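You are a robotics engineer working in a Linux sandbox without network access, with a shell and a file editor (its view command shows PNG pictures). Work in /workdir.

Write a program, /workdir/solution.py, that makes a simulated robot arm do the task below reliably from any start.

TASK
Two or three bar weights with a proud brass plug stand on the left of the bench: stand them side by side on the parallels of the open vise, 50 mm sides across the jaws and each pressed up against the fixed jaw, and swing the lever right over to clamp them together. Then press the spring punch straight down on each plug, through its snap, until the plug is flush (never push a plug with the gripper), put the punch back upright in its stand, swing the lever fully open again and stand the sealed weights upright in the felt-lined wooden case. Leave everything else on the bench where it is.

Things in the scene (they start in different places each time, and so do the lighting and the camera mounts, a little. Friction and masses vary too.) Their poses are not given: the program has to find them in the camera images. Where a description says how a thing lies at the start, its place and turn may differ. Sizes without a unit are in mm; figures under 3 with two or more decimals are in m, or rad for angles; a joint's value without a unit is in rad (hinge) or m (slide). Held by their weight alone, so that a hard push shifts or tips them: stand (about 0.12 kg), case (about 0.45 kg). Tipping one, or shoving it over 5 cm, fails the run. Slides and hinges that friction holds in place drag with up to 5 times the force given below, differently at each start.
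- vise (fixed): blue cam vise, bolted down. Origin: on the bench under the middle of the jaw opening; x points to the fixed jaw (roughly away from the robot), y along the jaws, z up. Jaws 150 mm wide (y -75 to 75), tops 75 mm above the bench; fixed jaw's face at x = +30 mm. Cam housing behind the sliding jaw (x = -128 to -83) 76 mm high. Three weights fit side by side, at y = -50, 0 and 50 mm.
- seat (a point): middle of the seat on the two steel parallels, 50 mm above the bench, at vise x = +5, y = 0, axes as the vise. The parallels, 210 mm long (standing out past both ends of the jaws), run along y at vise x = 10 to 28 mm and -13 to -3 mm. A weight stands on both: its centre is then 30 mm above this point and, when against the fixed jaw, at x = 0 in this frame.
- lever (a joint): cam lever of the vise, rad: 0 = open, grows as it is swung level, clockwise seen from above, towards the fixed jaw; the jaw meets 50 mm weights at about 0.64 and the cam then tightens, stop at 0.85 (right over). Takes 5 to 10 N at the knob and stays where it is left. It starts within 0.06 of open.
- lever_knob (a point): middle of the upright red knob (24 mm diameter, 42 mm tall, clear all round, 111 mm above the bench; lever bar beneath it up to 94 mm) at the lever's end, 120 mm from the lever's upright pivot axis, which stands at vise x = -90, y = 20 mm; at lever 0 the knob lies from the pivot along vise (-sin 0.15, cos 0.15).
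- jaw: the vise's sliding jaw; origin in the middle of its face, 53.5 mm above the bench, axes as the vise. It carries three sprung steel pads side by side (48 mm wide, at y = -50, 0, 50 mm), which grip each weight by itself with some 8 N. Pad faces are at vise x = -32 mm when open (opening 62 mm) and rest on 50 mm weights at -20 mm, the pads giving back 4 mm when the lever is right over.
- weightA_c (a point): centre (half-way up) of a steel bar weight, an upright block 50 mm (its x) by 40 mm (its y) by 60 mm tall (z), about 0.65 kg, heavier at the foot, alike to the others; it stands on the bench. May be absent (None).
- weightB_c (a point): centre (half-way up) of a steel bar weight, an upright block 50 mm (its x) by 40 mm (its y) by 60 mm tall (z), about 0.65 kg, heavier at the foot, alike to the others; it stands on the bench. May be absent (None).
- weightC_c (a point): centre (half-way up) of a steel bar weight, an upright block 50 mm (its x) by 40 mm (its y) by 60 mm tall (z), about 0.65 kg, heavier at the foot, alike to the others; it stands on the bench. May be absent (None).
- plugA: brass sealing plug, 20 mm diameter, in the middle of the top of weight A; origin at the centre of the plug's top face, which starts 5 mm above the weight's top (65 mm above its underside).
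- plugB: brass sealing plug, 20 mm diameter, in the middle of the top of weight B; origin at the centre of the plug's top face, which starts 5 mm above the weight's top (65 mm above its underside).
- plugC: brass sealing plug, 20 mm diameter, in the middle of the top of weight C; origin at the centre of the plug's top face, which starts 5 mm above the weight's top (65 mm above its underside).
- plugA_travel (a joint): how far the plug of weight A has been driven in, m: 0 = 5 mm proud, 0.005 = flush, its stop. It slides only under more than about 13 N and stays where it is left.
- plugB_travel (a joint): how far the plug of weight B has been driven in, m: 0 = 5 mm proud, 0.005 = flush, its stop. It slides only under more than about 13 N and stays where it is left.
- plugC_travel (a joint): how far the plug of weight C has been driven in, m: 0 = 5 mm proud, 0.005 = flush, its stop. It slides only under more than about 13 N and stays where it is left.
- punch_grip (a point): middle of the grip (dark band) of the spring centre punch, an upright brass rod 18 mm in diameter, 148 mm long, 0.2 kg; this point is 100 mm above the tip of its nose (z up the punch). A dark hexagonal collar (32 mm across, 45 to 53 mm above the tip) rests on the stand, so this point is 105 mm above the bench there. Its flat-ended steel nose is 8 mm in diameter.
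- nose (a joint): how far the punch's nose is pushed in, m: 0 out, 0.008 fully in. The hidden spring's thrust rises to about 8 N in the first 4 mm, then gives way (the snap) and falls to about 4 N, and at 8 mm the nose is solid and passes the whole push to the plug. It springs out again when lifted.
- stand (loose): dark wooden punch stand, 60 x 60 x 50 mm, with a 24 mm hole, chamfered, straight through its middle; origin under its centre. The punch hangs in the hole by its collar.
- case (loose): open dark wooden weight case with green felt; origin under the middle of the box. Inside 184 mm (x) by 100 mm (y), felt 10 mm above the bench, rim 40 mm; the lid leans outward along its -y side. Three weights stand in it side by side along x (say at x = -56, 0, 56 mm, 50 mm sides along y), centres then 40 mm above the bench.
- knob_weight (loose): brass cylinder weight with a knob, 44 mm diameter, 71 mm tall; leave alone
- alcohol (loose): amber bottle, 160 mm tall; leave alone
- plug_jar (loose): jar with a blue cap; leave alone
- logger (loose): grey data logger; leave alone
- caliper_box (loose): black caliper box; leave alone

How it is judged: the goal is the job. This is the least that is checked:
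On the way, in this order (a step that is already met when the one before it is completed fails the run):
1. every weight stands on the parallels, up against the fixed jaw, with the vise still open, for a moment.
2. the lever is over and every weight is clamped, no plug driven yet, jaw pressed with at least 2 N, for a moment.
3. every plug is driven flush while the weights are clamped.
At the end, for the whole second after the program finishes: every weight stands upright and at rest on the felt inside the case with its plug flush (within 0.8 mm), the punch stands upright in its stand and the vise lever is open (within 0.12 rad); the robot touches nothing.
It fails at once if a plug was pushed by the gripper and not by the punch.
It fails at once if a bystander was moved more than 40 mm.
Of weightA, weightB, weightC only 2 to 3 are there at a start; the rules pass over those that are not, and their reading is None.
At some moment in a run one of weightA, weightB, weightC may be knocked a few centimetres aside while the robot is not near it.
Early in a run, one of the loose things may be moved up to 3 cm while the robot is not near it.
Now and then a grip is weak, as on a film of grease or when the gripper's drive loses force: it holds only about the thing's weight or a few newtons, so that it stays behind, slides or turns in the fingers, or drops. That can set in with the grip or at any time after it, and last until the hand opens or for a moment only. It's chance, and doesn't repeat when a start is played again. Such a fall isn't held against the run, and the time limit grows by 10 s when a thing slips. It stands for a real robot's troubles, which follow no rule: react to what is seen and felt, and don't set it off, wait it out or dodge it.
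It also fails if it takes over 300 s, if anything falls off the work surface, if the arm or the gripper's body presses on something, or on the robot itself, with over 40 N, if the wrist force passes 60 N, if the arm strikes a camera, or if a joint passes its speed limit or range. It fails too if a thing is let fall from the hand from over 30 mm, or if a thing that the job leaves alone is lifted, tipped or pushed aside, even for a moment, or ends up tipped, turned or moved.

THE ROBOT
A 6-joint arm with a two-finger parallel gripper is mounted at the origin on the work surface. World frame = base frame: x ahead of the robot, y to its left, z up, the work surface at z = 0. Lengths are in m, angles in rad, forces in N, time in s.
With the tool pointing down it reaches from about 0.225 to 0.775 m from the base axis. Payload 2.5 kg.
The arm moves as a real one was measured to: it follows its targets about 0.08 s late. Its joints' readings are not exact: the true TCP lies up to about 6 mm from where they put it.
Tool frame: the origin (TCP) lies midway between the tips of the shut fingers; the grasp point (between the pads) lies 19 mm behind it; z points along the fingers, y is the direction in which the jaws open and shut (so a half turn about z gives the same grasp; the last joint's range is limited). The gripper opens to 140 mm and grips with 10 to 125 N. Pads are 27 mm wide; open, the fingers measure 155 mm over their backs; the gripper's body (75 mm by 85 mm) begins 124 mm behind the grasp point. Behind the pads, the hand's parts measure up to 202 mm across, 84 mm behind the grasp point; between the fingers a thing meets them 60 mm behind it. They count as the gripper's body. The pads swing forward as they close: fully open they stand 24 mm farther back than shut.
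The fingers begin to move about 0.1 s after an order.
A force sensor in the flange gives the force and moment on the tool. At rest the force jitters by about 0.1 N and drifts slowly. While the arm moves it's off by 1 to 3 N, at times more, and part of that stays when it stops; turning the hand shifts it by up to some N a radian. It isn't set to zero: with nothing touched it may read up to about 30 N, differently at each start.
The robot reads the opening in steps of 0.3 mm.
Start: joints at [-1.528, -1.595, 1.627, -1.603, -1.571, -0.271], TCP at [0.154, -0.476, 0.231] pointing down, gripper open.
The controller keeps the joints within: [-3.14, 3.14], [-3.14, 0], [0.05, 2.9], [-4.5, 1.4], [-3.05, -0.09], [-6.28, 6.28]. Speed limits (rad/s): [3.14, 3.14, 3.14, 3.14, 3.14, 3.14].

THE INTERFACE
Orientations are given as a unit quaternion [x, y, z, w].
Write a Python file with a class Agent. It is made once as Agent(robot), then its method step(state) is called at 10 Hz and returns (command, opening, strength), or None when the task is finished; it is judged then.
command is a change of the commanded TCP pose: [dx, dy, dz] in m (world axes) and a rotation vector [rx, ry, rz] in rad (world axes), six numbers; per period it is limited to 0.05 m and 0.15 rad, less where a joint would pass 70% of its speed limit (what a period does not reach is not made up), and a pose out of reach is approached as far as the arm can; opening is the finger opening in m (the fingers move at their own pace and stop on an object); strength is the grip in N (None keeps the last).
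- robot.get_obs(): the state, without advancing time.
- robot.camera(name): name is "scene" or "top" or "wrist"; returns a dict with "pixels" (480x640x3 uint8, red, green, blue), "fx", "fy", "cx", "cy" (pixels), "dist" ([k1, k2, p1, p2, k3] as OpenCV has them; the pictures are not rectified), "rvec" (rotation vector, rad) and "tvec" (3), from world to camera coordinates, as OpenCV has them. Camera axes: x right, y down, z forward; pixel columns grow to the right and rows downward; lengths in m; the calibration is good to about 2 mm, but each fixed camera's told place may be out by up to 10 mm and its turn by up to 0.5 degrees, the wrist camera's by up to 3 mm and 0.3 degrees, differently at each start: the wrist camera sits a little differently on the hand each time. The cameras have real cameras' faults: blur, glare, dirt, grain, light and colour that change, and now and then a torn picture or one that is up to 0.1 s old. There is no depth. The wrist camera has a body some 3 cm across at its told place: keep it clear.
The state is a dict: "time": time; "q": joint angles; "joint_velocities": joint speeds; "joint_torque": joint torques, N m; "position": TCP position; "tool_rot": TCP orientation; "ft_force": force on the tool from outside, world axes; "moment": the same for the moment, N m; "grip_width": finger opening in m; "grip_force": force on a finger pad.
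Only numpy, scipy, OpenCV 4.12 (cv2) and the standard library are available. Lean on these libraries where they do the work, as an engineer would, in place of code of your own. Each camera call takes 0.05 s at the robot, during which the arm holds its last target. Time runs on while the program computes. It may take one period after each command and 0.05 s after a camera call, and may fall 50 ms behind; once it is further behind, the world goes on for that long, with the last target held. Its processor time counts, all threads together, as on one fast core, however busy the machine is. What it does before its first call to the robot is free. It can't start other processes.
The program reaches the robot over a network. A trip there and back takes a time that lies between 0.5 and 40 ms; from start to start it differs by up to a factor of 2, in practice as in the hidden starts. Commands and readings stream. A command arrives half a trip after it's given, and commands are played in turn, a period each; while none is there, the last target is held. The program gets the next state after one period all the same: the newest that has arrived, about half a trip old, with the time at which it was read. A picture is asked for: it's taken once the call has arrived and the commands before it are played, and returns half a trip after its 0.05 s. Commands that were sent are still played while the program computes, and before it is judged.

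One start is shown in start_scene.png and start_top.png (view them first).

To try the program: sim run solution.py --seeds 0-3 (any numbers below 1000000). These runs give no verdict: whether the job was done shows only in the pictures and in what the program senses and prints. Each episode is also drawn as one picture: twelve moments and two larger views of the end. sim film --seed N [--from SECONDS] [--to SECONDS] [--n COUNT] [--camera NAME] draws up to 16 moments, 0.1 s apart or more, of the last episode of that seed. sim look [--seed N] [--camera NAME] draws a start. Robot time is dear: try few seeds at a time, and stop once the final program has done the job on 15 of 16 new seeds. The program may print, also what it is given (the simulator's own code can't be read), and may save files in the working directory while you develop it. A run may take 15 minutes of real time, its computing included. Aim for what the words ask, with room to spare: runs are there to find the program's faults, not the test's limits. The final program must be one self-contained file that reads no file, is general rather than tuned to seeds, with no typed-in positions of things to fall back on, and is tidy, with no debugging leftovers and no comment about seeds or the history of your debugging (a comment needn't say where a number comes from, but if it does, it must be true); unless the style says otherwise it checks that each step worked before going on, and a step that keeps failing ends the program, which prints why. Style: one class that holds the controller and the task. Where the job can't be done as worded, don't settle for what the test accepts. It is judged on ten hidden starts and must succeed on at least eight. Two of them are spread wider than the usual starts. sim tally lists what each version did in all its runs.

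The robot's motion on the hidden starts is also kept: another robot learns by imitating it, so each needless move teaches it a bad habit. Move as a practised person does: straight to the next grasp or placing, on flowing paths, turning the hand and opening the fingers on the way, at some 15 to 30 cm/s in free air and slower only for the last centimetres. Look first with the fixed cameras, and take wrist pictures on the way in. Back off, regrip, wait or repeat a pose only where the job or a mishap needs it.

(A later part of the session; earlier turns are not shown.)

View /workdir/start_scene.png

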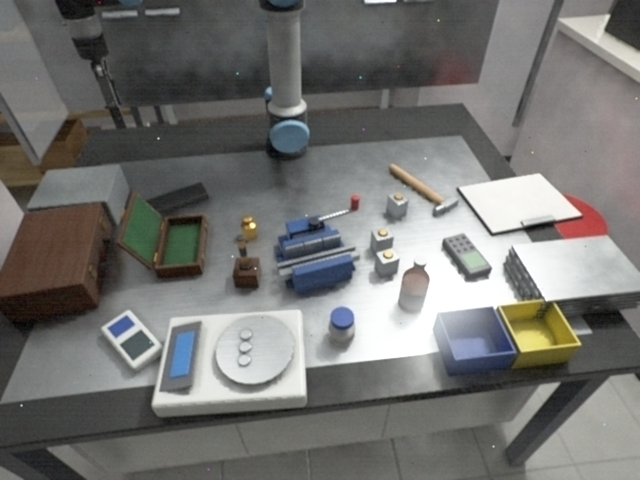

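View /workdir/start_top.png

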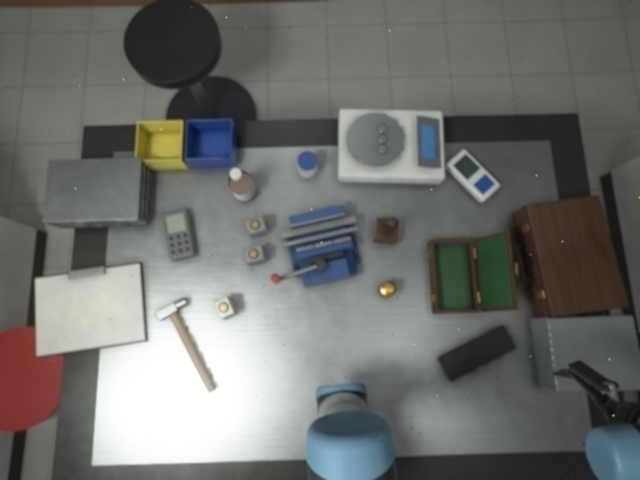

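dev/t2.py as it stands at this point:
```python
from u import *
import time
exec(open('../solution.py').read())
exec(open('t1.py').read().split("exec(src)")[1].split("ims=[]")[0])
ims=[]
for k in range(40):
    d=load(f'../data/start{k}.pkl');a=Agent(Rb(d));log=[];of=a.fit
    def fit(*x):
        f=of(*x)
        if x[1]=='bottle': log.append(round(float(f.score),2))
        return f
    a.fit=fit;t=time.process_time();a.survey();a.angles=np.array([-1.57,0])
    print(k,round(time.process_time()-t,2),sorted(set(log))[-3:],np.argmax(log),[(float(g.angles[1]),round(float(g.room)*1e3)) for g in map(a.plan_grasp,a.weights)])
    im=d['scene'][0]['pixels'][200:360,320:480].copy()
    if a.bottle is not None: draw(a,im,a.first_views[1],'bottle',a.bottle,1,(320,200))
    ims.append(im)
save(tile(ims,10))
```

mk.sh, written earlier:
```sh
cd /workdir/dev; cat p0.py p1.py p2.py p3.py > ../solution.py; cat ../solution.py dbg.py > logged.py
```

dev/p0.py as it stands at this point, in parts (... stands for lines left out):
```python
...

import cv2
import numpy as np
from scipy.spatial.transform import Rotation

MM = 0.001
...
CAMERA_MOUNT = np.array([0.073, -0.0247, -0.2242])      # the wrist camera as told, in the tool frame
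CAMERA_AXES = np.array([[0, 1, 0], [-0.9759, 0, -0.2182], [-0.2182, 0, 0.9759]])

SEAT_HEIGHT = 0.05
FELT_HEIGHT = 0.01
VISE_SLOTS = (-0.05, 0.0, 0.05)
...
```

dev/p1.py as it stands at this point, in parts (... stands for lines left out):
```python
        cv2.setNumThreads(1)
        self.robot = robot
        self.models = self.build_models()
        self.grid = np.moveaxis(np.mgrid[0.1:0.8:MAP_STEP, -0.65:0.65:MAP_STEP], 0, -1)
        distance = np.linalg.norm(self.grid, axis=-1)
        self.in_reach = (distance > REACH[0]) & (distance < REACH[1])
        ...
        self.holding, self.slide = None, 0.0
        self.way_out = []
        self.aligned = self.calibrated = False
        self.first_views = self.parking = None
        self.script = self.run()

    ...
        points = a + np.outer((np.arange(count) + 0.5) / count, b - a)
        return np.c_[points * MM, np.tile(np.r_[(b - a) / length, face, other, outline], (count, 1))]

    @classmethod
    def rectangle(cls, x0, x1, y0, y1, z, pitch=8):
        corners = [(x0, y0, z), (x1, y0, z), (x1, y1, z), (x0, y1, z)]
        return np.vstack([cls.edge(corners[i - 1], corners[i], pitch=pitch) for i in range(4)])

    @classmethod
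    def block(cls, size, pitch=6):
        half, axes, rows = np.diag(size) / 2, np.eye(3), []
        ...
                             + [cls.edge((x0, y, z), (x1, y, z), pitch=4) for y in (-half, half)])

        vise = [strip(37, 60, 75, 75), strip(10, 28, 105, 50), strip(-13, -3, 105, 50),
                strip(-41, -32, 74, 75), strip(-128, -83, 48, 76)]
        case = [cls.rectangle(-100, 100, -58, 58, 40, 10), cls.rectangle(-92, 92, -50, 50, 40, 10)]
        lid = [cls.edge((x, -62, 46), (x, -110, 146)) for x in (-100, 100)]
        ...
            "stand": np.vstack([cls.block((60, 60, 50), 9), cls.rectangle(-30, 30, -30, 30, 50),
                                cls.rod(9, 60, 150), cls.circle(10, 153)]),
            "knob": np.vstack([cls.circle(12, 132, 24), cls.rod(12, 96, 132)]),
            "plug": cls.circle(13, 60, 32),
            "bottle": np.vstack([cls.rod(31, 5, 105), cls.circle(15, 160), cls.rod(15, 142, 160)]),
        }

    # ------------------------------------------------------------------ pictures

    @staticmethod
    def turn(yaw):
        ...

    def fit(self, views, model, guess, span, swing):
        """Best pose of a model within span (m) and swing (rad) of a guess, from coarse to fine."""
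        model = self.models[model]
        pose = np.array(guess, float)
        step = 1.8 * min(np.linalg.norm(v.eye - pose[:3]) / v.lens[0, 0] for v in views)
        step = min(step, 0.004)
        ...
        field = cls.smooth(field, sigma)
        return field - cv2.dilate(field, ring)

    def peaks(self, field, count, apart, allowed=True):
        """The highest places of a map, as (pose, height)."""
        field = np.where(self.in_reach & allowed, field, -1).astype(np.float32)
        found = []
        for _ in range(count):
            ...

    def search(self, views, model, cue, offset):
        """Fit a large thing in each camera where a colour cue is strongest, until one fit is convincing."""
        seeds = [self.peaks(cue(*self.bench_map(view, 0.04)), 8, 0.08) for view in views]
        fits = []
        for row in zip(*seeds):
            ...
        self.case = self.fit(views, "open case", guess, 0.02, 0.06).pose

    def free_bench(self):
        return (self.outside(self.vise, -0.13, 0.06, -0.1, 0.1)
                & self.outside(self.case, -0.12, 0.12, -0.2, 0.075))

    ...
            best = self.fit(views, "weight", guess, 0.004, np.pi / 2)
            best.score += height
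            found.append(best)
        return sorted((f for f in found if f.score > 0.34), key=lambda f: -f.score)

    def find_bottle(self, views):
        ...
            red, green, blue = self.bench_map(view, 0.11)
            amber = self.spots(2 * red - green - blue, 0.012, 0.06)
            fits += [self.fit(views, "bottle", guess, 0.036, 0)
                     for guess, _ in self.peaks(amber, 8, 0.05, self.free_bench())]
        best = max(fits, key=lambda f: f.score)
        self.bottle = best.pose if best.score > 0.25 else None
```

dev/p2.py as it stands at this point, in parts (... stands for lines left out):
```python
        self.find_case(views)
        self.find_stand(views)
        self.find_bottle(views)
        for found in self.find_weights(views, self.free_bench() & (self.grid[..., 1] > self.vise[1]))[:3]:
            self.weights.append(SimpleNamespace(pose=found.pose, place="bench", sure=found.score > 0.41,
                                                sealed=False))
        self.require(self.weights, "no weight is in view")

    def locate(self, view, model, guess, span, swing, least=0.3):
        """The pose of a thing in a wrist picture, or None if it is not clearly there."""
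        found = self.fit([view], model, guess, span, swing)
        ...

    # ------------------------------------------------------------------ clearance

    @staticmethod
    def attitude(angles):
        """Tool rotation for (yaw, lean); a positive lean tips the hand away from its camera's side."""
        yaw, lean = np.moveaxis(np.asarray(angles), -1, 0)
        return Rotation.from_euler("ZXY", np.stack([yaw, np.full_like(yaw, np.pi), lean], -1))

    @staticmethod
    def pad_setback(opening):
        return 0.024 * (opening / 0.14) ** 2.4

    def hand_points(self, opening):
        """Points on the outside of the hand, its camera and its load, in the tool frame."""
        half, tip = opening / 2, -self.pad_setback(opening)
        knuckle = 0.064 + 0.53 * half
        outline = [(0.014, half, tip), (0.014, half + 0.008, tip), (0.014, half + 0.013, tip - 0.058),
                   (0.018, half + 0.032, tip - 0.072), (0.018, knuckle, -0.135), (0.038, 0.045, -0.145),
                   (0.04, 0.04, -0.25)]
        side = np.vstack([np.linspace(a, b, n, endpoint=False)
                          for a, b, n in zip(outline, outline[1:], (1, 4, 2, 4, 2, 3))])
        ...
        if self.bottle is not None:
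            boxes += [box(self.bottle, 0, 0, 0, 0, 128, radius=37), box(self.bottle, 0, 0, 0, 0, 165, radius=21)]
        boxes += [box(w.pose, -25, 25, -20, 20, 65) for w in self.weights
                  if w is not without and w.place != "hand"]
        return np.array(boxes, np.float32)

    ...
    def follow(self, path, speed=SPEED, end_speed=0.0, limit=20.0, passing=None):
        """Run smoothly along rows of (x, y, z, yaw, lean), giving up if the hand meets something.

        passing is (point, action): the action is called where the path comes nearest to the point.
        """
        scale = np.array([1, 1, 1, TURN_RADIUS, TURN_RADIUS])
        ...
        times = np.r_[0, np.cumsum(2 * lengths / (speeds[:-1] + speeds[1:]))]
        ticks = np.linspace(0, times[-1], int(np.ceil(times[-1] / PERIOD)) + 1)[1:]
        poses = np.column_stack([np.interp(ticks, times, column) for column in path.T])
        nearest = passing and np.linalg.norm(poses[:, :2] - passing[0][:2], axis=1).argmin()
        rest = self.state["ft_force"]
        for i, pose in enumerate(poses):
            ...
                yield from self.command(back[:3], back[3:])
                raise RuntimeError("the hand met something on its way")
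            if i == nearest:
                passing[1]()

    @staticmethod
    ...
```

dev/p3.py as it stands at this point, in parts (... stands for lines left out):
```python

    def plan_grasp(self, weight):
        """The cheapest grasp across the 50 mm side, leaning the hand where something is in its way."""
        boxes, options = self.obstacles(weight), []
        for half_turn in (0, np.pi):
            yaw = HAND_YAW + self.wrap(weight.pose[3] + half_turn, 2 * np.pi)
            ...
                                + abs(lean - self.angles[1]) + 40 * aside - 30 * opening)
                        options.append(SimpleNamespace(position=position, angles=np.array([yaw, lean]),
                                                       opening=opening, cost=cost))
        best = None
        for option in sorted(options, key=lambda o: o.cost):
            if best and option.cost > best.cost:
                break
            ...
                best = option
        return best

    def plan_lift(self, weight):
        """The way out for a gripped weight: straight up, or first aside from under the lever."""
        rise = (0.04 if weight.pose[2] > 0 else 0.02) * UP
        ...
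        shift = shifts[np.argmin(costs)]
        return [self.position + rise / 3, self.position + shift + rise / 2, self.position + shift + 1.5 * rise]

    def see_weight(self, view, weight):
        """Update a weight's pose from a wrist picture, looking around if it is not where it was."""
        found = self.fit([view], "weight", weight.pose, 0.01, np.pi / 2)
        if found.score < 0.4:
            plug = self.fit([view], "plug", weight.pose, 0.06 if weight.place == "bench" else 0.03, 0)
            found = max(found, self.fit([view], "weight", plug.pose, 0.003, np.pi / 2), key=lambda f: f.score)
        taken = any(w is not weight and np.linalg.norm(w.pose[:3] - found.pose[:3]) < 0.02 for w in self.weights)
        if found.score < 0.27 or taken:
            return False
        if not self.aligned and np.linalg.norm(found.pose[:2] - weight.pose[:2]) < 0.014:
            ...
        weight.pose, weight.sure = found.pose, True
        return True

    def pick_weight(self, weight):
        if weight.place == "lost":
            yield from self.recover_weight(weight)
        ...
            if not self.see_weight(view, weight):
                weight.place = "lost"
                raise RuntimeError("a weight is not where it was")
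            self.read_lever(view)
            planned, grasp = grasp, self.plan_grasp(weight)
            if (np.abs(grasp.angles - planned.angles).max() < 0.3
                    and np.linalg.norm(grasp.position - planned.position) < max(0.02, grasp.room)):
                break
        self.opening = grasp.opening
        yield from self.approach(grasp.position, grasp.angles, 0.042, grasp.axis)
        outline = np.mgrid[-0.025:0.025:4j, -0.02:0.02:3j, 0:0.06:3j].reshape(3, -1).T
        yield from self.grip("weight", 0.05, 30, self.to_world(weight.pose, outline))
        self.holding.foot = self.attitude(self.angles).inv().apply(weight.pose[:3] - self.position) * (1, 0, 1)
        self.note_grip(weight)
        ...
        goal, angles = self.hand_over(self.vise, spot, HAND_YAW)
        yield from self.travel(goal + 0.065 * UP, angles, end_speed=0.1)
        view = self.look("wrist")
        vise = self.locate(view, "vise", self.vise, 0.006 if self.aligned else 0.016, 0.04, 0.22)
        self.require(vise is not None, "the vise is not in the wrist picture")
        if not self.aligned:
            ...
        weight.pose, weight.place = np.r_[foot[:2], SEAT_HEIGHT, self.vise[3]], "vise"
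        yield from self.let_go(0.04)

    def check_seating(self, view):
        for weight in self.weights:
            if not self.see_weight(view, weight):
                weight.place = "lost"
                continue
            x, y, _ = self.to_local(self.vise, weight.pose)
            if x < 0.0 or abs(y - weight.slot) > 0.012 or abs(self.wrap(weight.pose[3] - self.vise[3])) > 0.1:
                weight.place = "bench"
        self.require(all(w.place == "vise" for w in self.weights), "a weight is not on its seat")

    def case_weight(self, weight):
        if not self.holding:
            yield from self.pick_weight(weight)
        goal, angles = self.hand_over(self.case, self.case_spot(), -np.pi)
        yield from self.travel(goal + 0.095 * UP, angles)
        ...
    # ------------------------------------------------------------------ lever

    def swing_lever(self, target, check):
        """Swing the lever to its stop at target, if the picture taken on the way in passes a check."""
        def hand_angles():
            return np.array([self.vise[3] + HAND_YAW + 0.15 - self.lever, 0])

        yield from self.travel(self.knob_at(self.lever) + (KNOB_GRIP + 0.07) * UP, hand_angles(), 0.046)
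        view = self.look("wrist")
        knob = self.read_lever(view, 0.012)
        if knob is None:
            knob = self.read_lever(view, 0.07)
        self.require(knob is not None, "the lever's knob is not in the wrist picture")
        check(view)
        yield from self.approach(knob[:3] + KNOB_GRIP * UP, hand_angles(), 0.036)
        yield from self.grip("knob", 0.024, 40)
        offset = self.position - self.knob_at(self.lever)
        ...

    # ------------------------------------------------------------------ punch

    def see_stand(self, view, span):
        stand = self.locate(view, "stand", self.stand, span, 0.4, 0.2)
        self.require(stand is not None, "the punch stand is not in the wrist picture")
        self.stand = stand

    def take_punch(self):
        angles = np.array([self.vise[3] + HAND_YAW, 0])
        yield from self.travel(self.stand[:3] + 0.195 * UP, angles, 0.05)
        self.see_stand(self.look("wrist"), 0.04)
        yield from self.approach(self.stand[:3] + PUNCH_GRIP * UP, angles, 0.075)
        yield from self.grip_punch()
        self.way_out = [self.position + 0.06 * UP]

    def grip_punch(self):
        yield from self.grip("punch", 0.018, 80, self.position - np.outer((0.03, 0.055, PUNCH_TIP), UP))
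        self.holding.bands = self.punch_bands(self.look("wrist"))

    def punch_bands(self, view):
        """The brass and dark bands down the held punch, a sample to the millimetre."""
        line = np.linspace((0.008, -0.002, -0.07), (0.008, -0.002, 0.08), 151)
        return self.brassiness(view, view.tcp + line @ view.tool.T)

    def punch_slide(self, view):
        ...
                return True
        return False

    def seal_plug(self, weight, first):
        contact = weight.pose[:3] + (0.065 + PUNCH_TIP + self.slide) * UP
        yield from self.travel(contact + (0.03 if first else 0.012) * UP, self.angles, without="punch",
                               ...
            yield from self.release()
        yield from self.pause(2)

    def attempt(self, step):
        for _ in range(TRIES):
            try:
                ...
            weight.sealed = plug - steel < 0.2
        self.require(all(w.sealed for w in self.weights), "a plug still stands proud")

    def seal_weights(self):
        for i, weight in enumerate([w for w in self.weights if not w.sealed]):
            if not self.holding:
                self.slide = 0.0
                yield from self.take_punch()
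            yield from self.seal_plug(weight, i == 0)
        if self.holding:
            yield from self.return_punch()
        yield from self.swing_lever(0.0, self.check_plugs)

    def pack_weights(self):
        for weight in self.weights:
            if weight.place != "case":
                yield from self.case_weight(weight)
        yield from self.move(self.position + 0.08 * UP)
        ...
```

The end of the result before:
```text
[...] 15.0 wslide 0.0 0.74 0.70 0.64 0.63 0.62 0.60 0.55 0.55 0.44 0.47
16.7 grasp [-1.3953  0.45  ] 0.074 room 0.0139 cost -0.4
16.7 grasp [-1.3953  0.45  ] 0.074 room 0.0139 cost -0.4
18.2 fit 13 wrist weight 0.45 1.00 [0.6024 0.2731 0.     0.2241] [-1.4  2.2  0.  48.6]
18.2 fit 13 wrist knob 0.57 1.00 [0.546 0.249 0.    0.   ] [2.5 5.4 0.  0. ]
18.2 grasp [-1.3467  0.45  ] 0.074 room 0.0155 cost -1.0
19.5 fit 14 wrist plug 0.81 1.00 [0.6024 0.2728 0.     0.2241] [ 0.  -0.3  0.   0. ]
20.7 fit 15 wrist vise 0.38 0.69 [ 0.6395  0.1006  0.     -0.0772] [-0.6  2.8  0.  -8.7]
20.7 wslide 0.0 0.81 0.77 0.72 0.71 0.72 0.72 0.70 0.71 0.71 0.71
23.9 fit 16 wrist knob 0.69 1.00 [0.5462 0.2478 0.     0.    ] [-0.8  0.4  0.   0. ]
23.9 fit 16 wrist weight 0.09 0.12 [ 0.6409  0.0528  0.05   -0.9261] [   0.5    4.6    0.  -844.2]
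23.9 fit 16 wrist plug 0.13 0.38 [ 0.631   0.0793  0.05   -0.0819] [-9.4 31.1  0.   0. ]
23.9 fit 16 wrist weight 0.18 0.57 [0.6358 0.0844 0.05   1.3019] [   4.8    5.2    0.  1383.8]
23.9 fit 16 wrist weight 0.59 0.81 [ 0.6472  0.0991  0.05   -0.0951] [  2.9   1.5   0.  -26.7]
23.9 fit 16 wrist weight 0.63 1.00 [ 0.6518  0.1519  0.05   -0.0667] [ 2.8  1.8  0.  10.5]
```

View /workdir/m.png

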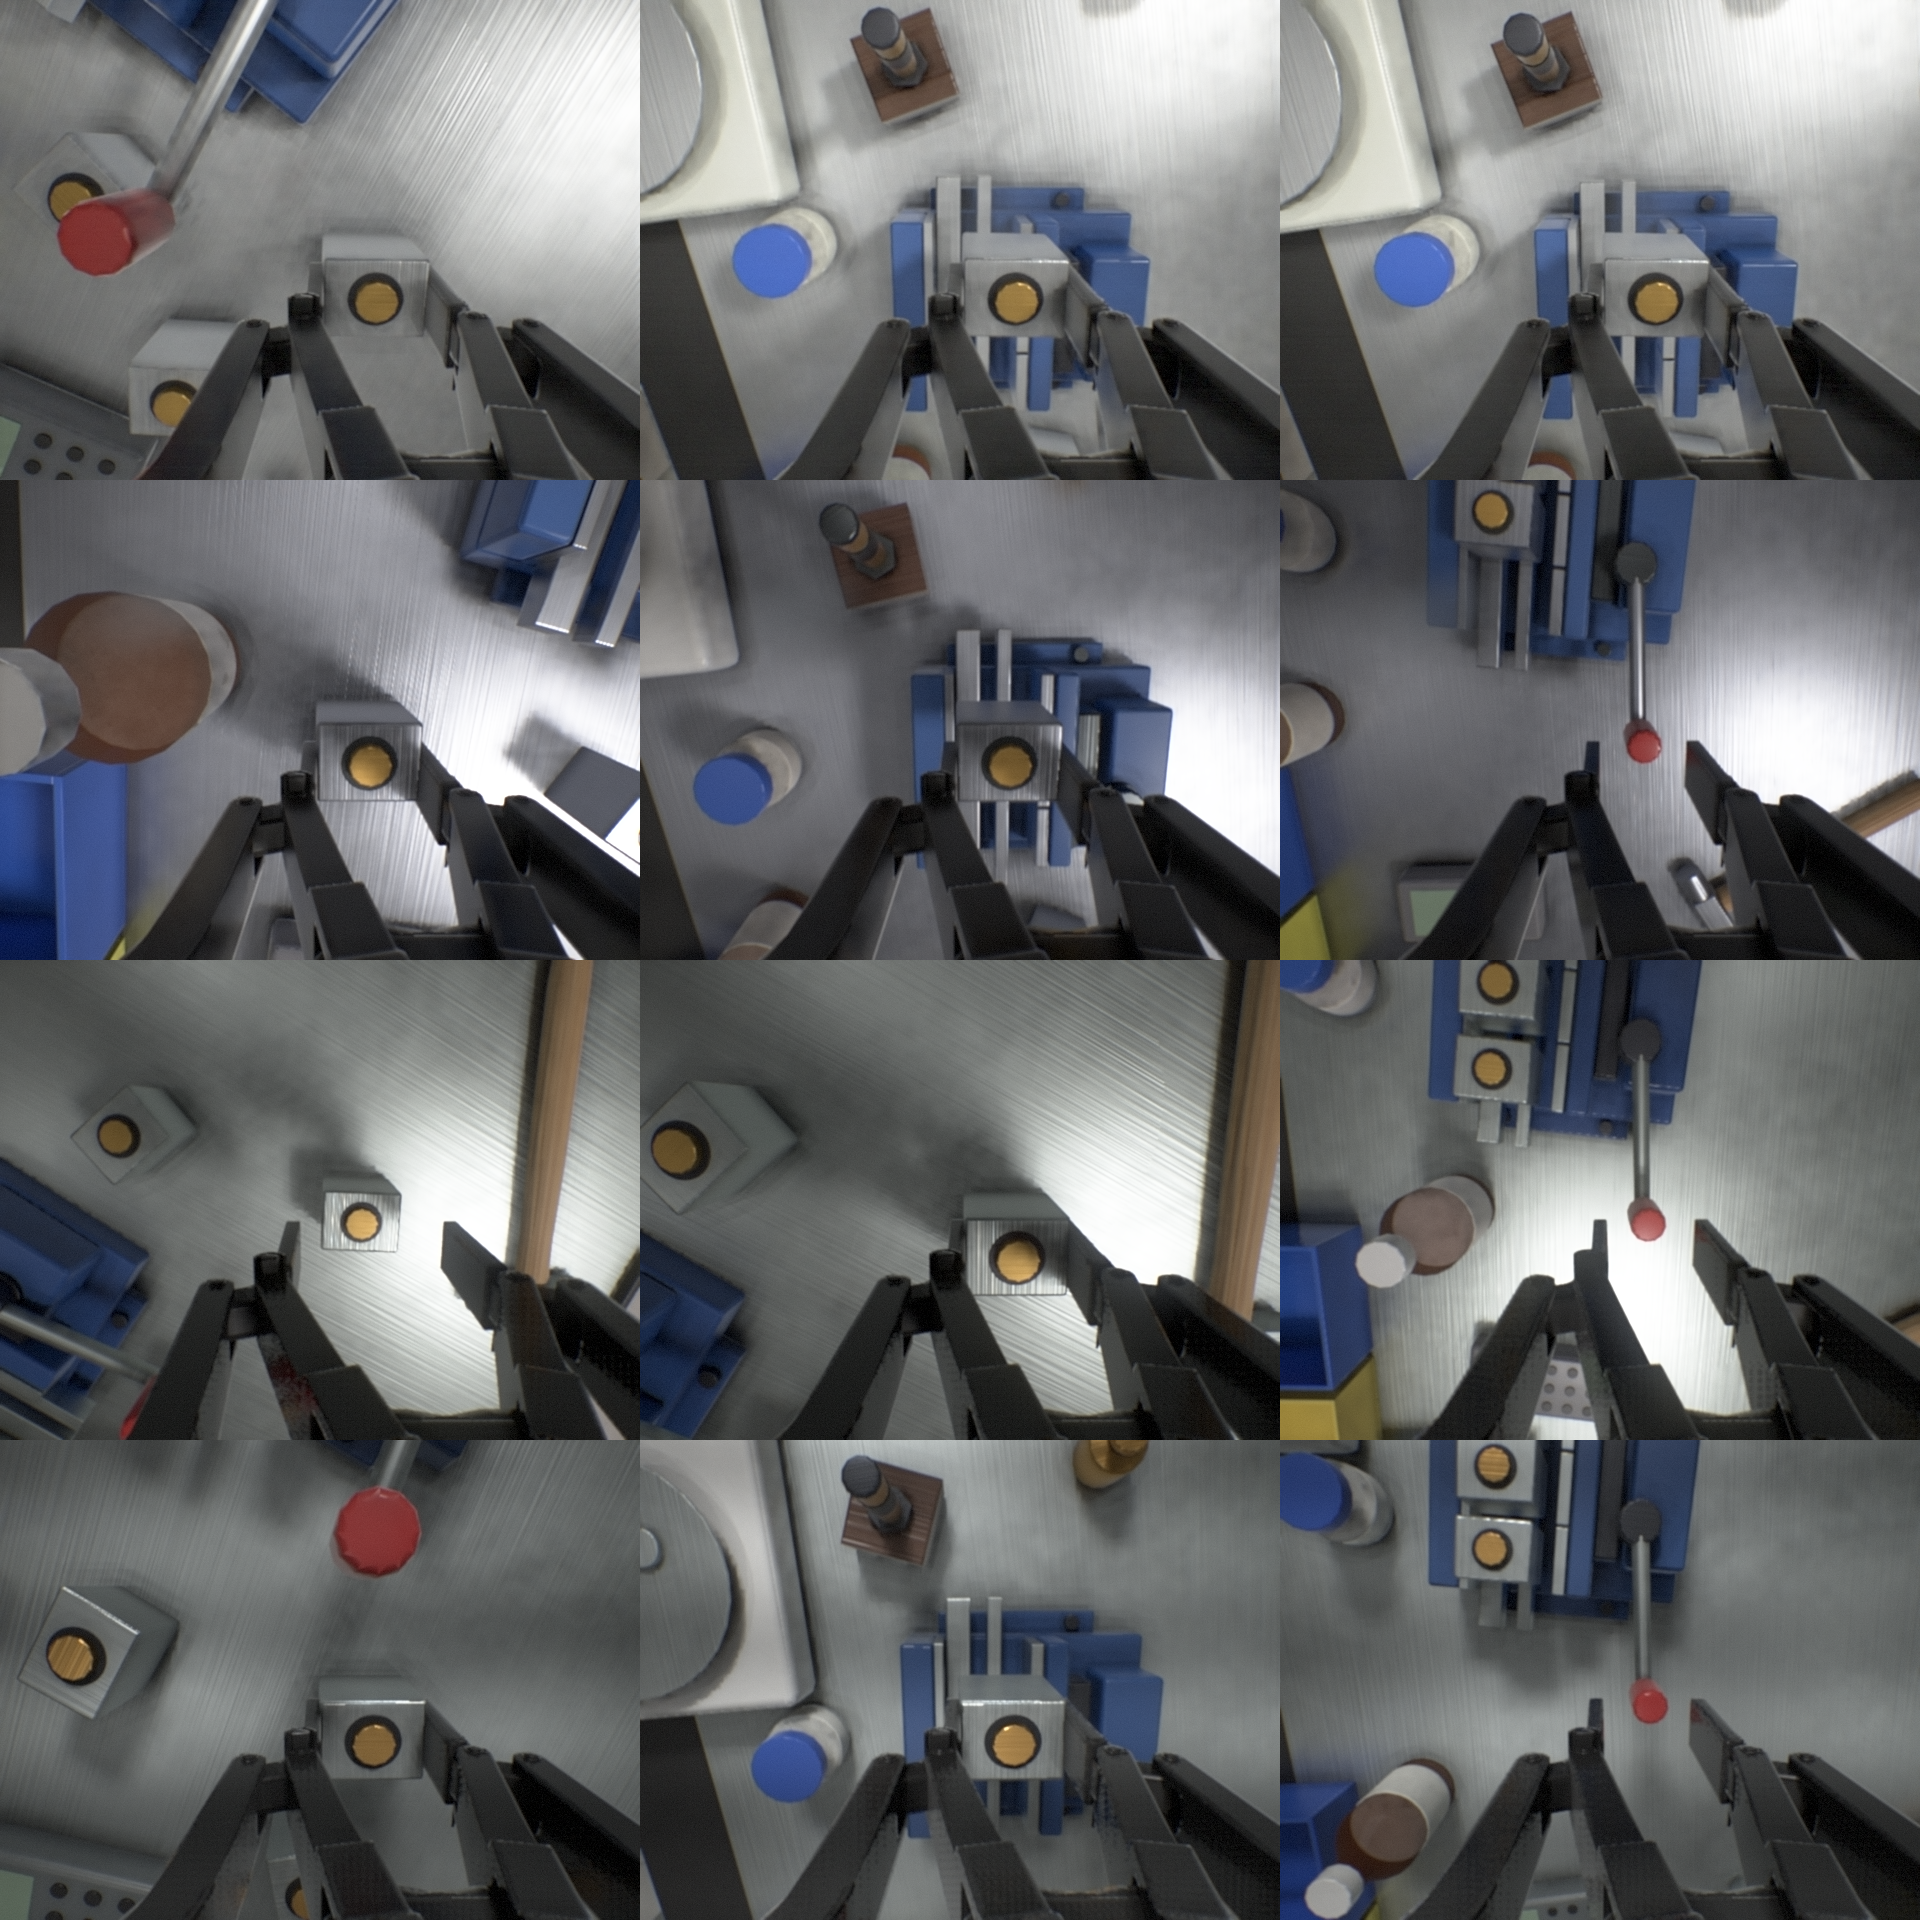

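```bash
cd /workdir/dev; cat > ed.py <<'E'
class F:
    def __init__(s,n): s.n=n;s.s=open(n).read()
    def __enter__(s): return s
    def __exit__(s,*a):
        if a[0] is None: open(s.n,'w').write(s.s)
    def sub(s,a,b):
        assert a in s.s,a
        s.s=s.s.replace(a,b)
    def cut(s,a,b,new):
        i=s.s.index(a);j=s.s.index(b,i+1);s.s=s.s[:i]+new+s.s[j:]
E
python3 - <<'E'
from ed import F
with F('p0.py') as f:
    f.sub("from scipy.spatial","from scipy.optimize import minimize\nfrom scipy.spatial")
with F('p1.py') as f:
    f.sub("0.1:0.8:MAP_STEP","0.1:0.9:MAP_STEP")
    f.sub("def peaks(self, field, count, apart, allowed=True)","def peaks(self, field, count, apart, allowed)")
    f.sub("np.where(self.in_reach & allowed,","np.where(allowed,")
    f.sub("8, 0.08) for view","8, 0.08, self.in_reach) for view")
    f.sub("        return (self.outside(self.vise, -0.13","        return (self.in_reach & self.outside(self.vise, -0.13")
    f.sub("self.peaks(amber, 8, 0.05, self.free_bench())]","self.peaks(amber, 12, 0.05, self.outside(self.case, -0.12, 0.12, -0.4, 0.075))]")
    f.sub("best.score > 0.25 else None","best.score > 0.3 else None")
    f.sub("strip(-128, -83, 48, 76)]","strip(-128, -83, 48, 76), cls.edge((30, -75, 75), (30, 75, 75), pitch=16)]")
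    f.sub('''            "plug": cls.circle(13, 60, 32),
''','''            "plug": cls.circle(13, 60, 32),
            "cap": cls.circle(10, 153, 24),
            "fallen weight": cls.shifted(np.vstack([cls.block((50, 40, 60)), cls.circle(13, 60)]), -30),
            "fallen punch": cls.shifted(np.vstack([cls.rod(4, 0, 14, 5), cls.rod(9, 20, 44, 6), cls.rod(16, 45, 53, 3),
                                                   cls.rod(9, 56, 148, 6), *rings]), -100),
''')
    f.sub('''        return {
            "vise"''','''        rings = [cls.circle(radius, z) for radius, z in ((16, 45), (16, 53), (9, 88), (9, 112), (10, 148))]
        for ring in rings:
            ring[:, 6:9] = ring[:, 9:12] = np.cross(ring[:, 3:6], UP)
        return {
            "vise"''')
    f.sub('''    @classmethod
    def build_models''','''    @staticmethod
    def shifted(model, dz):
        return np.c_[model[:, :3] + dz * MM * UP, model[:, 3:]]

    @staticmethod
    def tipped(model, spin, pitch):
        """A model spun about its own axis, its top then tipped towards +y."""
        rot = Rotation.from_euler("zx", (spin, -pitch)).as_matrix()
        return np.c_[(model[:, :12].reshape(-1, 3) @ rot.T).reshape(-1, 12), model[:, 12]]

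    @classmethod
    def build_models''')
    f.sub("        model = self.models[model]\n","        model = self.models[model] if isinstance(model, str) else model\n")
    f.sub("self.first_views = self.parking = None","self.first_views = self.parking = self.lost_punch = None")
with F('p2.py') as f:
    f.cut("        for found in self.find_weights","        self.require(self.weights","        self.add_weights(views, 0.34)\n")
    f.sub("    def locate(",'''    def add_weights(self, views, least):
        for found in self.find_weights(views, self.free_bench() & (self.grid[..., 1] > self.vise[1])):
            if found.score > least and len(self.weights) < len(VISE_SLOTS):
                self.weights.append(SimpleNamespace(pose=found.pose, start=found.pose.copy(), place="bench",
                                                    slot=None, sure=found.score > 0.41, sealed=False))

    def locate(''')
    f.sub("passing is (point, action): the action is called where the path comes nearest to the point.","passing is (point, check): where the path comes nearest to the point, check gets a wrist picture.")
    f.sub("poses[:, :2] - passing[0][:2]","poses[:, :3] - passing[0]")
    f.sub("passing[1]()",'passing[1](self.look("wrist"))')
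    f.sub('w.place != "hand"]','w.place not in ("hand", "lost")]')
with F('p1.py') as f:
    f.sub("sorted((f for f in found if f.score > 0.34), key","sorted(found, key")
with F('p3.py') as f:
    f.cut("        best = None\n","    def plan_lift",'''        return self.choose_grasp(options, self.obstacles(weight))

    def choose_grasp(self, options, boxes):
        """The best of several hand poses, once lack of room and of reach are added to their costs."""
        best = None
        for option in sorted(options, key=lambda o: o.cost):
            if best and option.cost > best.cost:
                break
            option.axis = -self.attitude(option.angles).apply(UP)
            way_in = option.position + np.outer((0, 0.008, 0.03, 0.06, 0.1), option.axis)
            option.room = self.clearance(way_in, np.tile(option.angles, (5, 1)),
                                         self.hand_points(option.opening), boxes).min()
            wrist = np.linalg.norm((option.position + 0.4 * option.axis)[:2])
            option.cost += 6e4 * max(0.012 - option.room, 0) ** 2 + 1e3 * abs(wrist - np.clip(wrist, *REACH))
            if not best or option.cost < best.cost:
                best = option
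        return best

''')
    f.sub("boxes, options = self.obstacles(weight), []","options = []")
    f.sub('0.06 if weight.place == "bench" else 0.03','0.09 if weight.place == "bench" else 0.03')
    f.sub('''            self.read_lever(view)
            planned''','''            self.see_surroundings(view, weight)
            planned''')
    f.sub("    def pick_weight(",'''    def see_surroundings(self, view, weight):
        self.read_lever(view)
        for other in self.weights:
            if other is not weight and other.place == "bench":
                pose = self.locate(view, "weight", other.pose, 0.008, np.pi / 2, 0.4)
                if pose is not None:
                    other.pose, other.sure = pose, True
        if self.bottle is not None and np.linalg.norm(self.bottle[:2] - weight.pose[:2]) < 0.18:
            pose = self.locate(view, "bottle", self.bottle, 0.035, 0, 0.4)
            if pose is not None:
                self.bottle = pose

    def pick_weight(''')
    f.sub("0.006 if self.aligned else 0.016, 0.04, 0.22)","0.006 if self.aligned else 0.02, 0.04, 0.14)")
    f.cut("    def check_seating","        self.require(all(w.place == \"vise\"",'''    def check_seating(self, view):
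        vise = self.fit([view], "vise", self.vise, 0.006, 0).pose
        for weight in self.weights:
            placed = weight.pose
            if not self.see_weight(view, weight):
                weight.place = "lost"
                continue
            x, y, _ = self.to_local(vise, weight.pose)
            if x < 0.001 or abs(y - weight.slot) > 0.01 or abs(self.wrap(weight.pose[3] - vise[3], np.pi / 2)) > 0.12:
                weight.place = "bench"
            elif abs(y - weight.slot) < 0.005:
                weight.pose = placed
''')
    f.sub("if the picture taken on the way in passes a check","if a picture of the vise taken on the way passes a check")
    f.sub("(KNOB_GRIP + 0.07) * UP, hand_angles(), 0.046)","(KNOB_GRIP + 0.07) * UP, hand_angles(), 0.066,\n                               passing=(self.to_world(self.vise, (-0.02, 0.075, 0.16)), check))")
    f.sub("        check(view)\n","        self.opening = 0.046\n")
    f.cut("    def see_stand","    def grip_punch",'''    def take_punch(self):
        if self.lost_punch is not None:
            yield from self.recover_punch()
        angles = np.array([self.vise[3] + HAND_YAW, 0])
        yield from self.travel(self.stand[:3] + 0.195 * UP, angles, 0.05)
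        view = self.look("wrist")
        stand = self.locate(view, "stand", self.stand, 0.04, np.pi / 4, 0.2)
        self.require(stand is not None, "the punch stand is not in the wrist picture")
        self.stand = stand
        yield from self.approach(self.stand[:3] + PUNCH_GRIP * UP, angles, 0.075)
        self.lost_punch = self.stand        # unless the fingers find it
        yield from self.grip_punch()
        self.lost_punch = None
        self.way_out = [self.position + 0.065 * UP]

''')
    f.sub('''        self.holding.bands = self.punch_bands(self.look("wrist"))
''','''        self.holding.bands, self.slide = self.punch_bands(self.look("wrist")), 0.0

    def check_punch_lift(self, view):
        self.slide = self.punch_slide(view)
        self.require(self.slide < 0.006, "the punch slides in the fingers")
''')
    f.cut("    def seal_plug","    def attempt",'''    def seal_plug(self, weight):
        def contact():
            return weight.pose[:3] + (0.065 + PUNCH_TIP + self.slide) * UP

        if np.linalg.norm(self.position[:2] - self.stand[:2]) < 0.01:
            yield from self.travel(contact() + 0.03 * UP, self.angles, without="punch", end_speed=0.08,
                                   passing=(self.position + 0.05 * UP, self.check_punch_lift))
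        else:
            yield from self.travel(contact() + 0.012 * UP, self.angles, without="punch", end_speed=0.05)
        self.slide = self.punch_slide(self.look("wrist"))
        yield from self.move(contact() + 0.005 * UP, end_speed=0.03)
        weight.sealed = yield from self.press(contact()[2] - 0.021)
        self.speed = 0.0
        if not weight.sealed:
            # The punch slid in the fingers. It stands on its flat nose while they take a new grip.
            yield from self.release(0.008)
            yield from self.move(weight.pose[:3] + (0.063 + PUNCH_TIP) * UP)
            self.lost_punch = weight.pose
            yield from self.grip_punch()
            self.lost_punch = None
        yield from self.move(contact() + 0.004 * UP, limit=70, end_speed=0.1)
        self.require(weight.sealed, "the punch slid in the fingers")

    def return_punch(self):
        home = self.stand[:3] + PUNCH_GRIP * UP
        if np.linalg.norm(self.position[:2] - home[:2]) > 0.005:
            yield from self.travel(home + (0.075 + self.slide) * UP, self.angles, without="punch")
            self.slide = self.punch_slide(self.look("wrist"))
        goal = home + (0.003 + 1.2 * max(self.slide, 0)) * UP
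        yield from self.approach(goal, self.angles, min(0.055, self.position[2] - goal[2]), end_speed=CREEP)
        yield from self.touch(-UP, goal[2] - home[2] + 0.012, 3)
        self.require(self.position[2] < home[2] + 0.02 + max(self.slide, 0), "the punch did not go into its stand")
        yield from self.let_go(0.165 - self.position[2])

    # ------------------------------------------------------------------ mishaps

    def changed_places(self, near):
        """Where the fixed cameras show something that was not there at the start, likeliest first."""
        yield from self.travel(self.parking[:3], self.parking[3:], 0.1, end_speed=0)
        yield from self.pause(2)
        level = ~self.outside(self.vise, -0.13, 0.06, -0.105, 0.105)
        news = np.exp(-np.linalg.norm(self.grid - near[:2], axis=-1) / 0.25)
        for first in self.first_views:
            view = self.look(first.name, 3)
            change = view.colour - first.colour
            edges = cv2.blur(np.linalg.norm(view.edges, axis=-1), (7, 7))
            view.colour = abs(change - cv2.blur(change, (71, 71))) * edges[..., None]
            low, high = (self.smooth(sum(self.bench_map(view, z)), 0.012) for z in (0.025, 0.09))
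            news *= np.sqrt(np.maximum(np.where(level, high, low), 0))
        allowed = self.in_reach.copy()
        for weight in self.weights:
            if weight.place != "lost":
                allowed &= self.outside(weight.pose, -0.035, 0.035, -0.03, 0.03)
        return [pose for pose, _ in self.peaks(news, 3, 0.06, allowed)]

    def fit_fallen(self, views, name, guess):
        """Middle, spin and pitch of a fallen thing, tried on each level that it could rest on there."""
        levels = [0.0]
        x, y, _ = self.to_local(self.vise, guess)
        if -0.15 < x < 0.08 and abs(y) < 0.125:
            levels += [0.02, 0.035, SEAT_HEIGHT, 0.063, 0.075, 0.11]
        x, y, _ = self.to_local(self.case, guess)
        if abs(x) < 0.12 and abs(y) < 0.08:
            levels += [FELT_HEIGHT, 0.025, 0.04]
        model = self.models[f"fallen {name}"]
        if name == "weight":
            rests = [(spin, pitch, 0.03 * np.cos(pitch) + half * np.sin(pitch))
                     for pitch in (0, np.pi / 2, 0.4, 0.8, 1.2) for spin, half in ((0, 0.02), (np.pi / 2, 0.025))]
        else:
            rests = [(0, pitch, max(0.013, 0.1 * np.cos(pitch))) for pitch in (1.64, 1.35, 1.1, 0.8)]
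        fits = []
        for group in (rests[:len(rests) * 2 // 5], rests[len(rests) * 2 // 5:]):
            for level in levels:
                if any(f.score > 0.5 for f in fits):
                    break
                for spin, pitch, height in group:
                    fits.append(self.fit(views, self.tipped(model, spin, pitch),
                                         np.r_[guess[:2], level + height, 0], 0.03 if name == "weight" else 0.06, np.pi))
                    fits[-1].spin, fits[-1].pitch = spin, pitch

        def misfit(values, spin):
            tipped = self.tipped(model, spin, values[4])
            return -np.mean([self.match(view, tipped, values[:4], np.zeros((1, 2)))[0] for view in views])

        fits = sorted(fits, key=lambda f: -f.score)[:5]
        for found in fits:
            start = np.r_[found.pose, found.pitch]
            simplex = np.vstack([start, start + np.diag([0.002, 0.002, 0.005, 0.05, 0.15])])
            result = minimize(misfit, start, (found.spin,), "Nelder-Mead",
                              options={"initial_simplex": simplex, "maxfev": 200})
            found.pose, found.pitch, found.score = result.x[:4], result.x[4], -result.fun
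        return max(fits, key=lambda f: f.score)

    def find_fallen(self, name, near):
        for guess in (yield from self.changed_places(near)):
            views = []
            for offset in ((0.05, 0.01), (-0.09, 0.04), (-0.01, 0.14)):
                yield from self.travel(np.r_[guess[:2] + offset, 0.19], (HAND_YAW, 0), 0.14, end_speed=0)
                yield from self.pause(1)
                views.append(self.look("wrist"))
            found = self.fit_fallen(views, name, guess)
            if found.score > 0.33 and all(w.place == "lost" or np.linalg.norm(w.pose[:3] + 0.03 * UP - found.pose[:3]) > 0.025
                                          for w in self.weights):
                return found
        raise RuntimeError(f"the {name} cannot be found")

    def stand_up(self, found, name, width, outline, middles):
        """Grip a fallen thing slantwise at its middle, turn it upright and lower it to one of several places."""
        options = []
        for side in (1, -1):
            yaw = HAND_YAW + self.wrap(found.pose[3] + (side < 0) * np.pi, 2 * np.pi)
            for extra in (0, -0.15, 0.15, -0.3, 0.3):
                for rise, room in ((0, 0.024), (0, 0.012), (0.008, 0.012), (0.014, 0.012)):
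                    options.append(SimpleNamespace(
                        position=found.pose[:3] + rise * (name == "weight") * UP, opening=width + room, side=side,
                        angles=np.array([yaw, side * (found.pitch / 2 + extra)]),
                        cost=abs(yaw - HAND_YAW) + 5 * abs(extra) + 100 * rise - 30 * room))
        grasp = self.choose_grasp(options, self.obstacles(name))
        self.require(grasp.room > -0.003, f"there is no room to grip the fallen {name}")
        yield from self.travel(grasp.position + 0.07 * UP, grasp.angles, grasp.opening, without=name)
        if name == "punch":
            yield from self.approach(grasp.position + 0.008 * UP, grasp.angles, 0.03, end_speed=CREEP)
            yield from self.touch(-UP, 0.016, 3, -0.003)
        else:
            yield from self.approach(grasp.position, grasp.angles, 0.045)
        lying = Rotation.from_euler("zxz", (found.spin, -found.pitch, found.pose[3]))
        yield from self.grip(name, width, 80, found.pose[:3] + lying.apply(outline))
        middle = self.attitude(self.angles).inv().apply(found.pose[:3] - self.position) * (1, 0, 1)
        options = []
        for place in middles:
            for yaw in HAND_YAW + np.linspace(-np.pi, np.pi, 13):
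                angles = np.array([yaw, grasp.angles[1] - grasp.side * found.pitch])
                options.append(SimpleNamespace(position=place - self.attitude(angles).apply(middle), angles=angles,
                                               opening=width + 0.016, place=place, cost=abs(yaw - self.angles[0])))
        put = self.choose_grasp(options, self.obstacles(name))
        yield from self.travel(put.position + 0.075 * UP, put.angles, without=name)
        yield from self.approach(put.position + (0.05 if name == "punch" else 0.012) * UP, put.angles, 0.01,
                                 end_speed=CREEP)
        yield from self.touch(-UP, 0.065, 4)
        yield from self.release(0.02)
        self.way_out = [self.position + 0.06 * put.axis]
        return np.r_[put.place[:2], 0, put.angles[0] - HAND_YAW + found.spin]

    def recover_weight(self, weight):
        yield from self.travel(np.r_[weight.pose[:2], 0.19] + 0.05 * self.turn(self.angles[0])[:, 0] * -1,
                               (self.angles[0], 0), 0.1, end_speed=0)
        yield from self.pause(1)
        view = self.look("wrist")
        for level in (0.0, FELT_HEIGHT, SEAT_HEIGHT):
            plug = self.fit([view], "plug", np.r_[weight.pose[:2], level, 0], 0.1, 0).pose
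            pose = self.locate(view, "weight", plug, 0.002, np.pi / 2, 0.46)
            if pose is not None and self.level_at(pose) == level and not self.taken(pose, weight):
                weight.pose, weight.place = pose, "bench"
                return
        found = yield from self.find_fallen("weight", weight.pose)
        if abs(found.pitch) < 0.1:
            weight.pose = found.pose + (0, 0, -0.03, found.spin)
            if abs(weight.pose[2] - self.level_at(weight.pose)) < 0.008:
                weight.pose[2] = self.level_at(weight.pose)
        else:
            spots = [w.start[:3] + 0.03 * UP for w in self.weights if not self.taken(w.start, weight, 0.07)]
            weight.pose = found.pose
            weight.pose = yield from self.stand_up(found, "weight", 0.04 if found.spin else 0.05, WEIGHT_OUTLINE,
                                                   spots or [np.r_[found.pose[:2], 0.03]])
        weight.place = "bench"

    def level_at(self, pose):
        """The height at which a weight can stand firmly at a place (NaN where it cannot)."""
        x, y, _ = self.to_local(self.vise, pose)
        if -0.145 < x < 0.08 and abs(y) < 0.12:
            return SEAT_HEIGHT if abs(x) < 0.012 else np.nan
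        x, y, _ = self.to_local(self.case, pose)
        if abs(x) < 0.118 and abs(y) < 0.076:
            return FELT_HEIGHT if abs(x) < 0.075 and abs(y) < 0.033 else np.nan
        return 0.0

    def recover_punch(self):
        found = yield from self.find_fallen("punch", self.lost_punch)
        self.lost_punch = found.pose
        yield from self.stand_up(found, "punch", 0.018, np.outer((-0.1, -0.075, -0.05, 0.048), UP),
                                 [self.stand[:3] + 0.105 * UP])
        self.lost_punch = None

    def regroup(self):
        """After a failed step: open fingers that hold nothing, and note what was lost."""
        if self.holding and self.state["grip_width"] < self.holding.width - 0.007:
            here = np.r_[self.state["position"][:2], 0, 0]
            if self.holding.name == "punch" and np.linalg.norm(here[:2] - self.stand[:2]) > 0.01:
                self.lost_punch = here
            for weight in self.weights:
                if weight.place == "hand" and np.linalg.norm(here[:2] - weight.pose[:2]) < 0.02:
                    weight.place = weight.origin
                elif weight.place == "hand":
                    weight.pose, weight.place = here, "lost"
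            self.opening, self.holding = self.holding.width + 0.016, None
        elif not self.holding and self.opening < self.state["grip_width"] + 0.003:
            yield from self.release()
        if not self.holding:
            self.way_out = [point for point in self.way_out[-1:] if point[2] > self.position[2]]
        yield from self.pause(2)

''')
    f.sub('''        taken = any(w is not weight and np.linalg.norm(w.pose[:3] - found.pose[:3]) < 0.02 for w in self.weights)
        if found.score < 0.27 or taken:''','''        if found.score < 0.27 or self.taken(found.pose, weight):''')
    f.sub("    def see_weight(",'''    def taken(self, pose, weight, within=0.02):
        return any(w is not weight and w.place != "lost" and np.linalg.norm(w.pose[:2] - pose[:2]) < within
                   for w in self.weights)

    def see_weight(''')
    f.sub('''        outline = np.mgrid[-0.025:0.025:4j, -0.02:0.02:3j, 0:0.06:3j].reshape(3, -1).T
''','')
    f.sub("self.to_world(weight.pose, outline)","self.to_world(weight.pose, WEIGHT_OUTLINE)")
    f.sub("+ 0.05 * self.turn(self.angles[0])[:, 0] * -1","- 0.05 * self.turn(self.angles[0])[:, 0]")
    f.cut("    def seal_weights","        yield from self.swing_lever(0.0",'''    def seal_weights(self):
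        if self.holding and np.linalg.norm(self.position[:2] - self.stand[:2]) < 0.01:
            yield from self.return_punch()
        for weight in self.weights:
            if not weight.sealed:
                if not self.holding:
                    yield from self.take_punch()
                yield from self.seal_plug(weight)
        if self.holding:
            yield from self.return_punch()
        elif self.lost_punch is not None:
            yield from self.recover_punch()
''')
with F('p0.py') as f:
    f.sub("SEAT_HEIGHT = 0.05","WEIGHT_OUTLINE = np.mgrid[-0.025:0.025:4j, -0.02:0.02:3j, 0:0.06:3j].reshape(3, -1).T\nSEAT_HEIGHT = 0.05")
E
sh mk.sh; OPENBLAS_NUM_THREADS=1 python3 t2.py | cut -d']' -f1 | paste - - - -; cd ..;  time sim run dev/logged.py --seeds 10-13
```

```text
0 0.34 [0.18, 0.2, 0.51	1 0.33 [0.21, 0.22, 0.53	2 0.32 [0.22, 0.23, 0.52	3 0.32 [0.18, 0.58, 0.59
4 0.33 [0.21, 0.27, 0.39	5 0.34 [0.17, 0.24, 0.59	6 0.35 [0.19, 0.22, 0.49	7 0.34 [0.16, 0.21, 0.55
8 0.4 [0.22, 0.23, 0.43	9 0.34 [0.18, 0.26, 0.45	10 0.34 [0.19, 0.3, 0.44	11 0.52 [0.19, 0.21, 0.44
12 0.31 [0.26, 0.28, 0.5	13 0.32 [0.2, 0.22, 0.45	14 0.31 [0.28, 0.29, 0.52	15 0.31 [0.23, 0.29, 0.43
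16 0.31 [0.22, 0.24, 0.56	17 0.3 [0.22, 0.26, 0.42	18 0.31 [0.2, 0.28, 0.53	19 0.32 [0.24, 0.25, 0.48
20 0.32 [0.23, 0.26, 0.49	21 0.33 [0.22, 0.24, 0.48	22 0.34 [0.22, 0.24, 0.56	23 0.33 [0.25, 0.36, 0.51
24 0.33 [0.21, 0.26, 0.5	25 0.34 [0.32, 0.33, 0.56	26 0.31 [0.29, 0.31, 0.5	27 0.31 [0.2, 0.22, 0.48
28 0.31 [0.24, 0.25, 0.44	29 0.31 [0.21, 0.24, 0.44	30 0.31 [0.26, 0.27, 0.45	31 0.31 [0.2, 0.24, 0.43
32 0.32 [0.24, 0.3, 0.5	33 0.32 [0.19, 0.25, 0.48	34 0.32 [0.17, 0.18, 0.49	35 0.33 [0.2, 0.37, 0.43
36 0.34 [0.2, 0.27, 0.52	37 0.33 [0.22, 0.54, 0.55	38 0.39 [0.21, 0.24, 0.49	39 0.38 [0.19, 0.2, 0.48
seed 10: ran (51.44 s, 0.47 s of it while the program computed)
  peaks (forces smoothed over 0.04 s; joint_speed as a share of its limit): {'wrist_N': 30.3, 'joint_speed': 0.36}
  printed:
    Done: 2 weights sealed and in the case.
    run file 5
seed 11: ran (70.83 s, 0.87 s of it while the program computed)
  peaks (forces smoothed over 0.04 s; joint_speed as a share of its limit): {'wrist_N': 29.45, 'joint_speed': 0.46}
  printed:
    Done: 3 weights sealed and in the case.
    run file 7
seed 12: ran (52.92 s, 0.26 s of it while the program computed)
  peaks (forces smoothed over 0.04 s; joint_speed as a share of its limit): {'wrist_N': 23.8, 'joint_speed': 0.37}
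  printed:
    50.0 s: the hand met something on its way
    50.4 s: the hand met something on its way
    50.8 s: the hand met something on its way
    51.2 s: the hand met something on its way
    Stopped: 'pack_weights' failed 4 times, for the reasons above
    run file 6
seed 13: ran (80.28 s, 0.68 s of it while the program computed)
  peaks (forces smoothed over 0.04 s; joint_speed as a share of its limit): {'wrist_N': 30.13, 'joint_speed': 0.39}
  printed:
    31.0 s: the punch slides in the fingers
    Done: 3 weights sealed and in the case.
    run file 8
seed 10 drawn, picture: /workdir/pics/film_51_10.png
seed 11 drawn, picture: /workdir/pics/film_51_11.png
seed 12 drawn, picture: /workdir/pics/film_51_12.png
seed 13 drawn, picture: /workdir/pics/film_51_13.png
4 run

real	1m42.150s
user	0m0.024s
sys	0m0.005s
```

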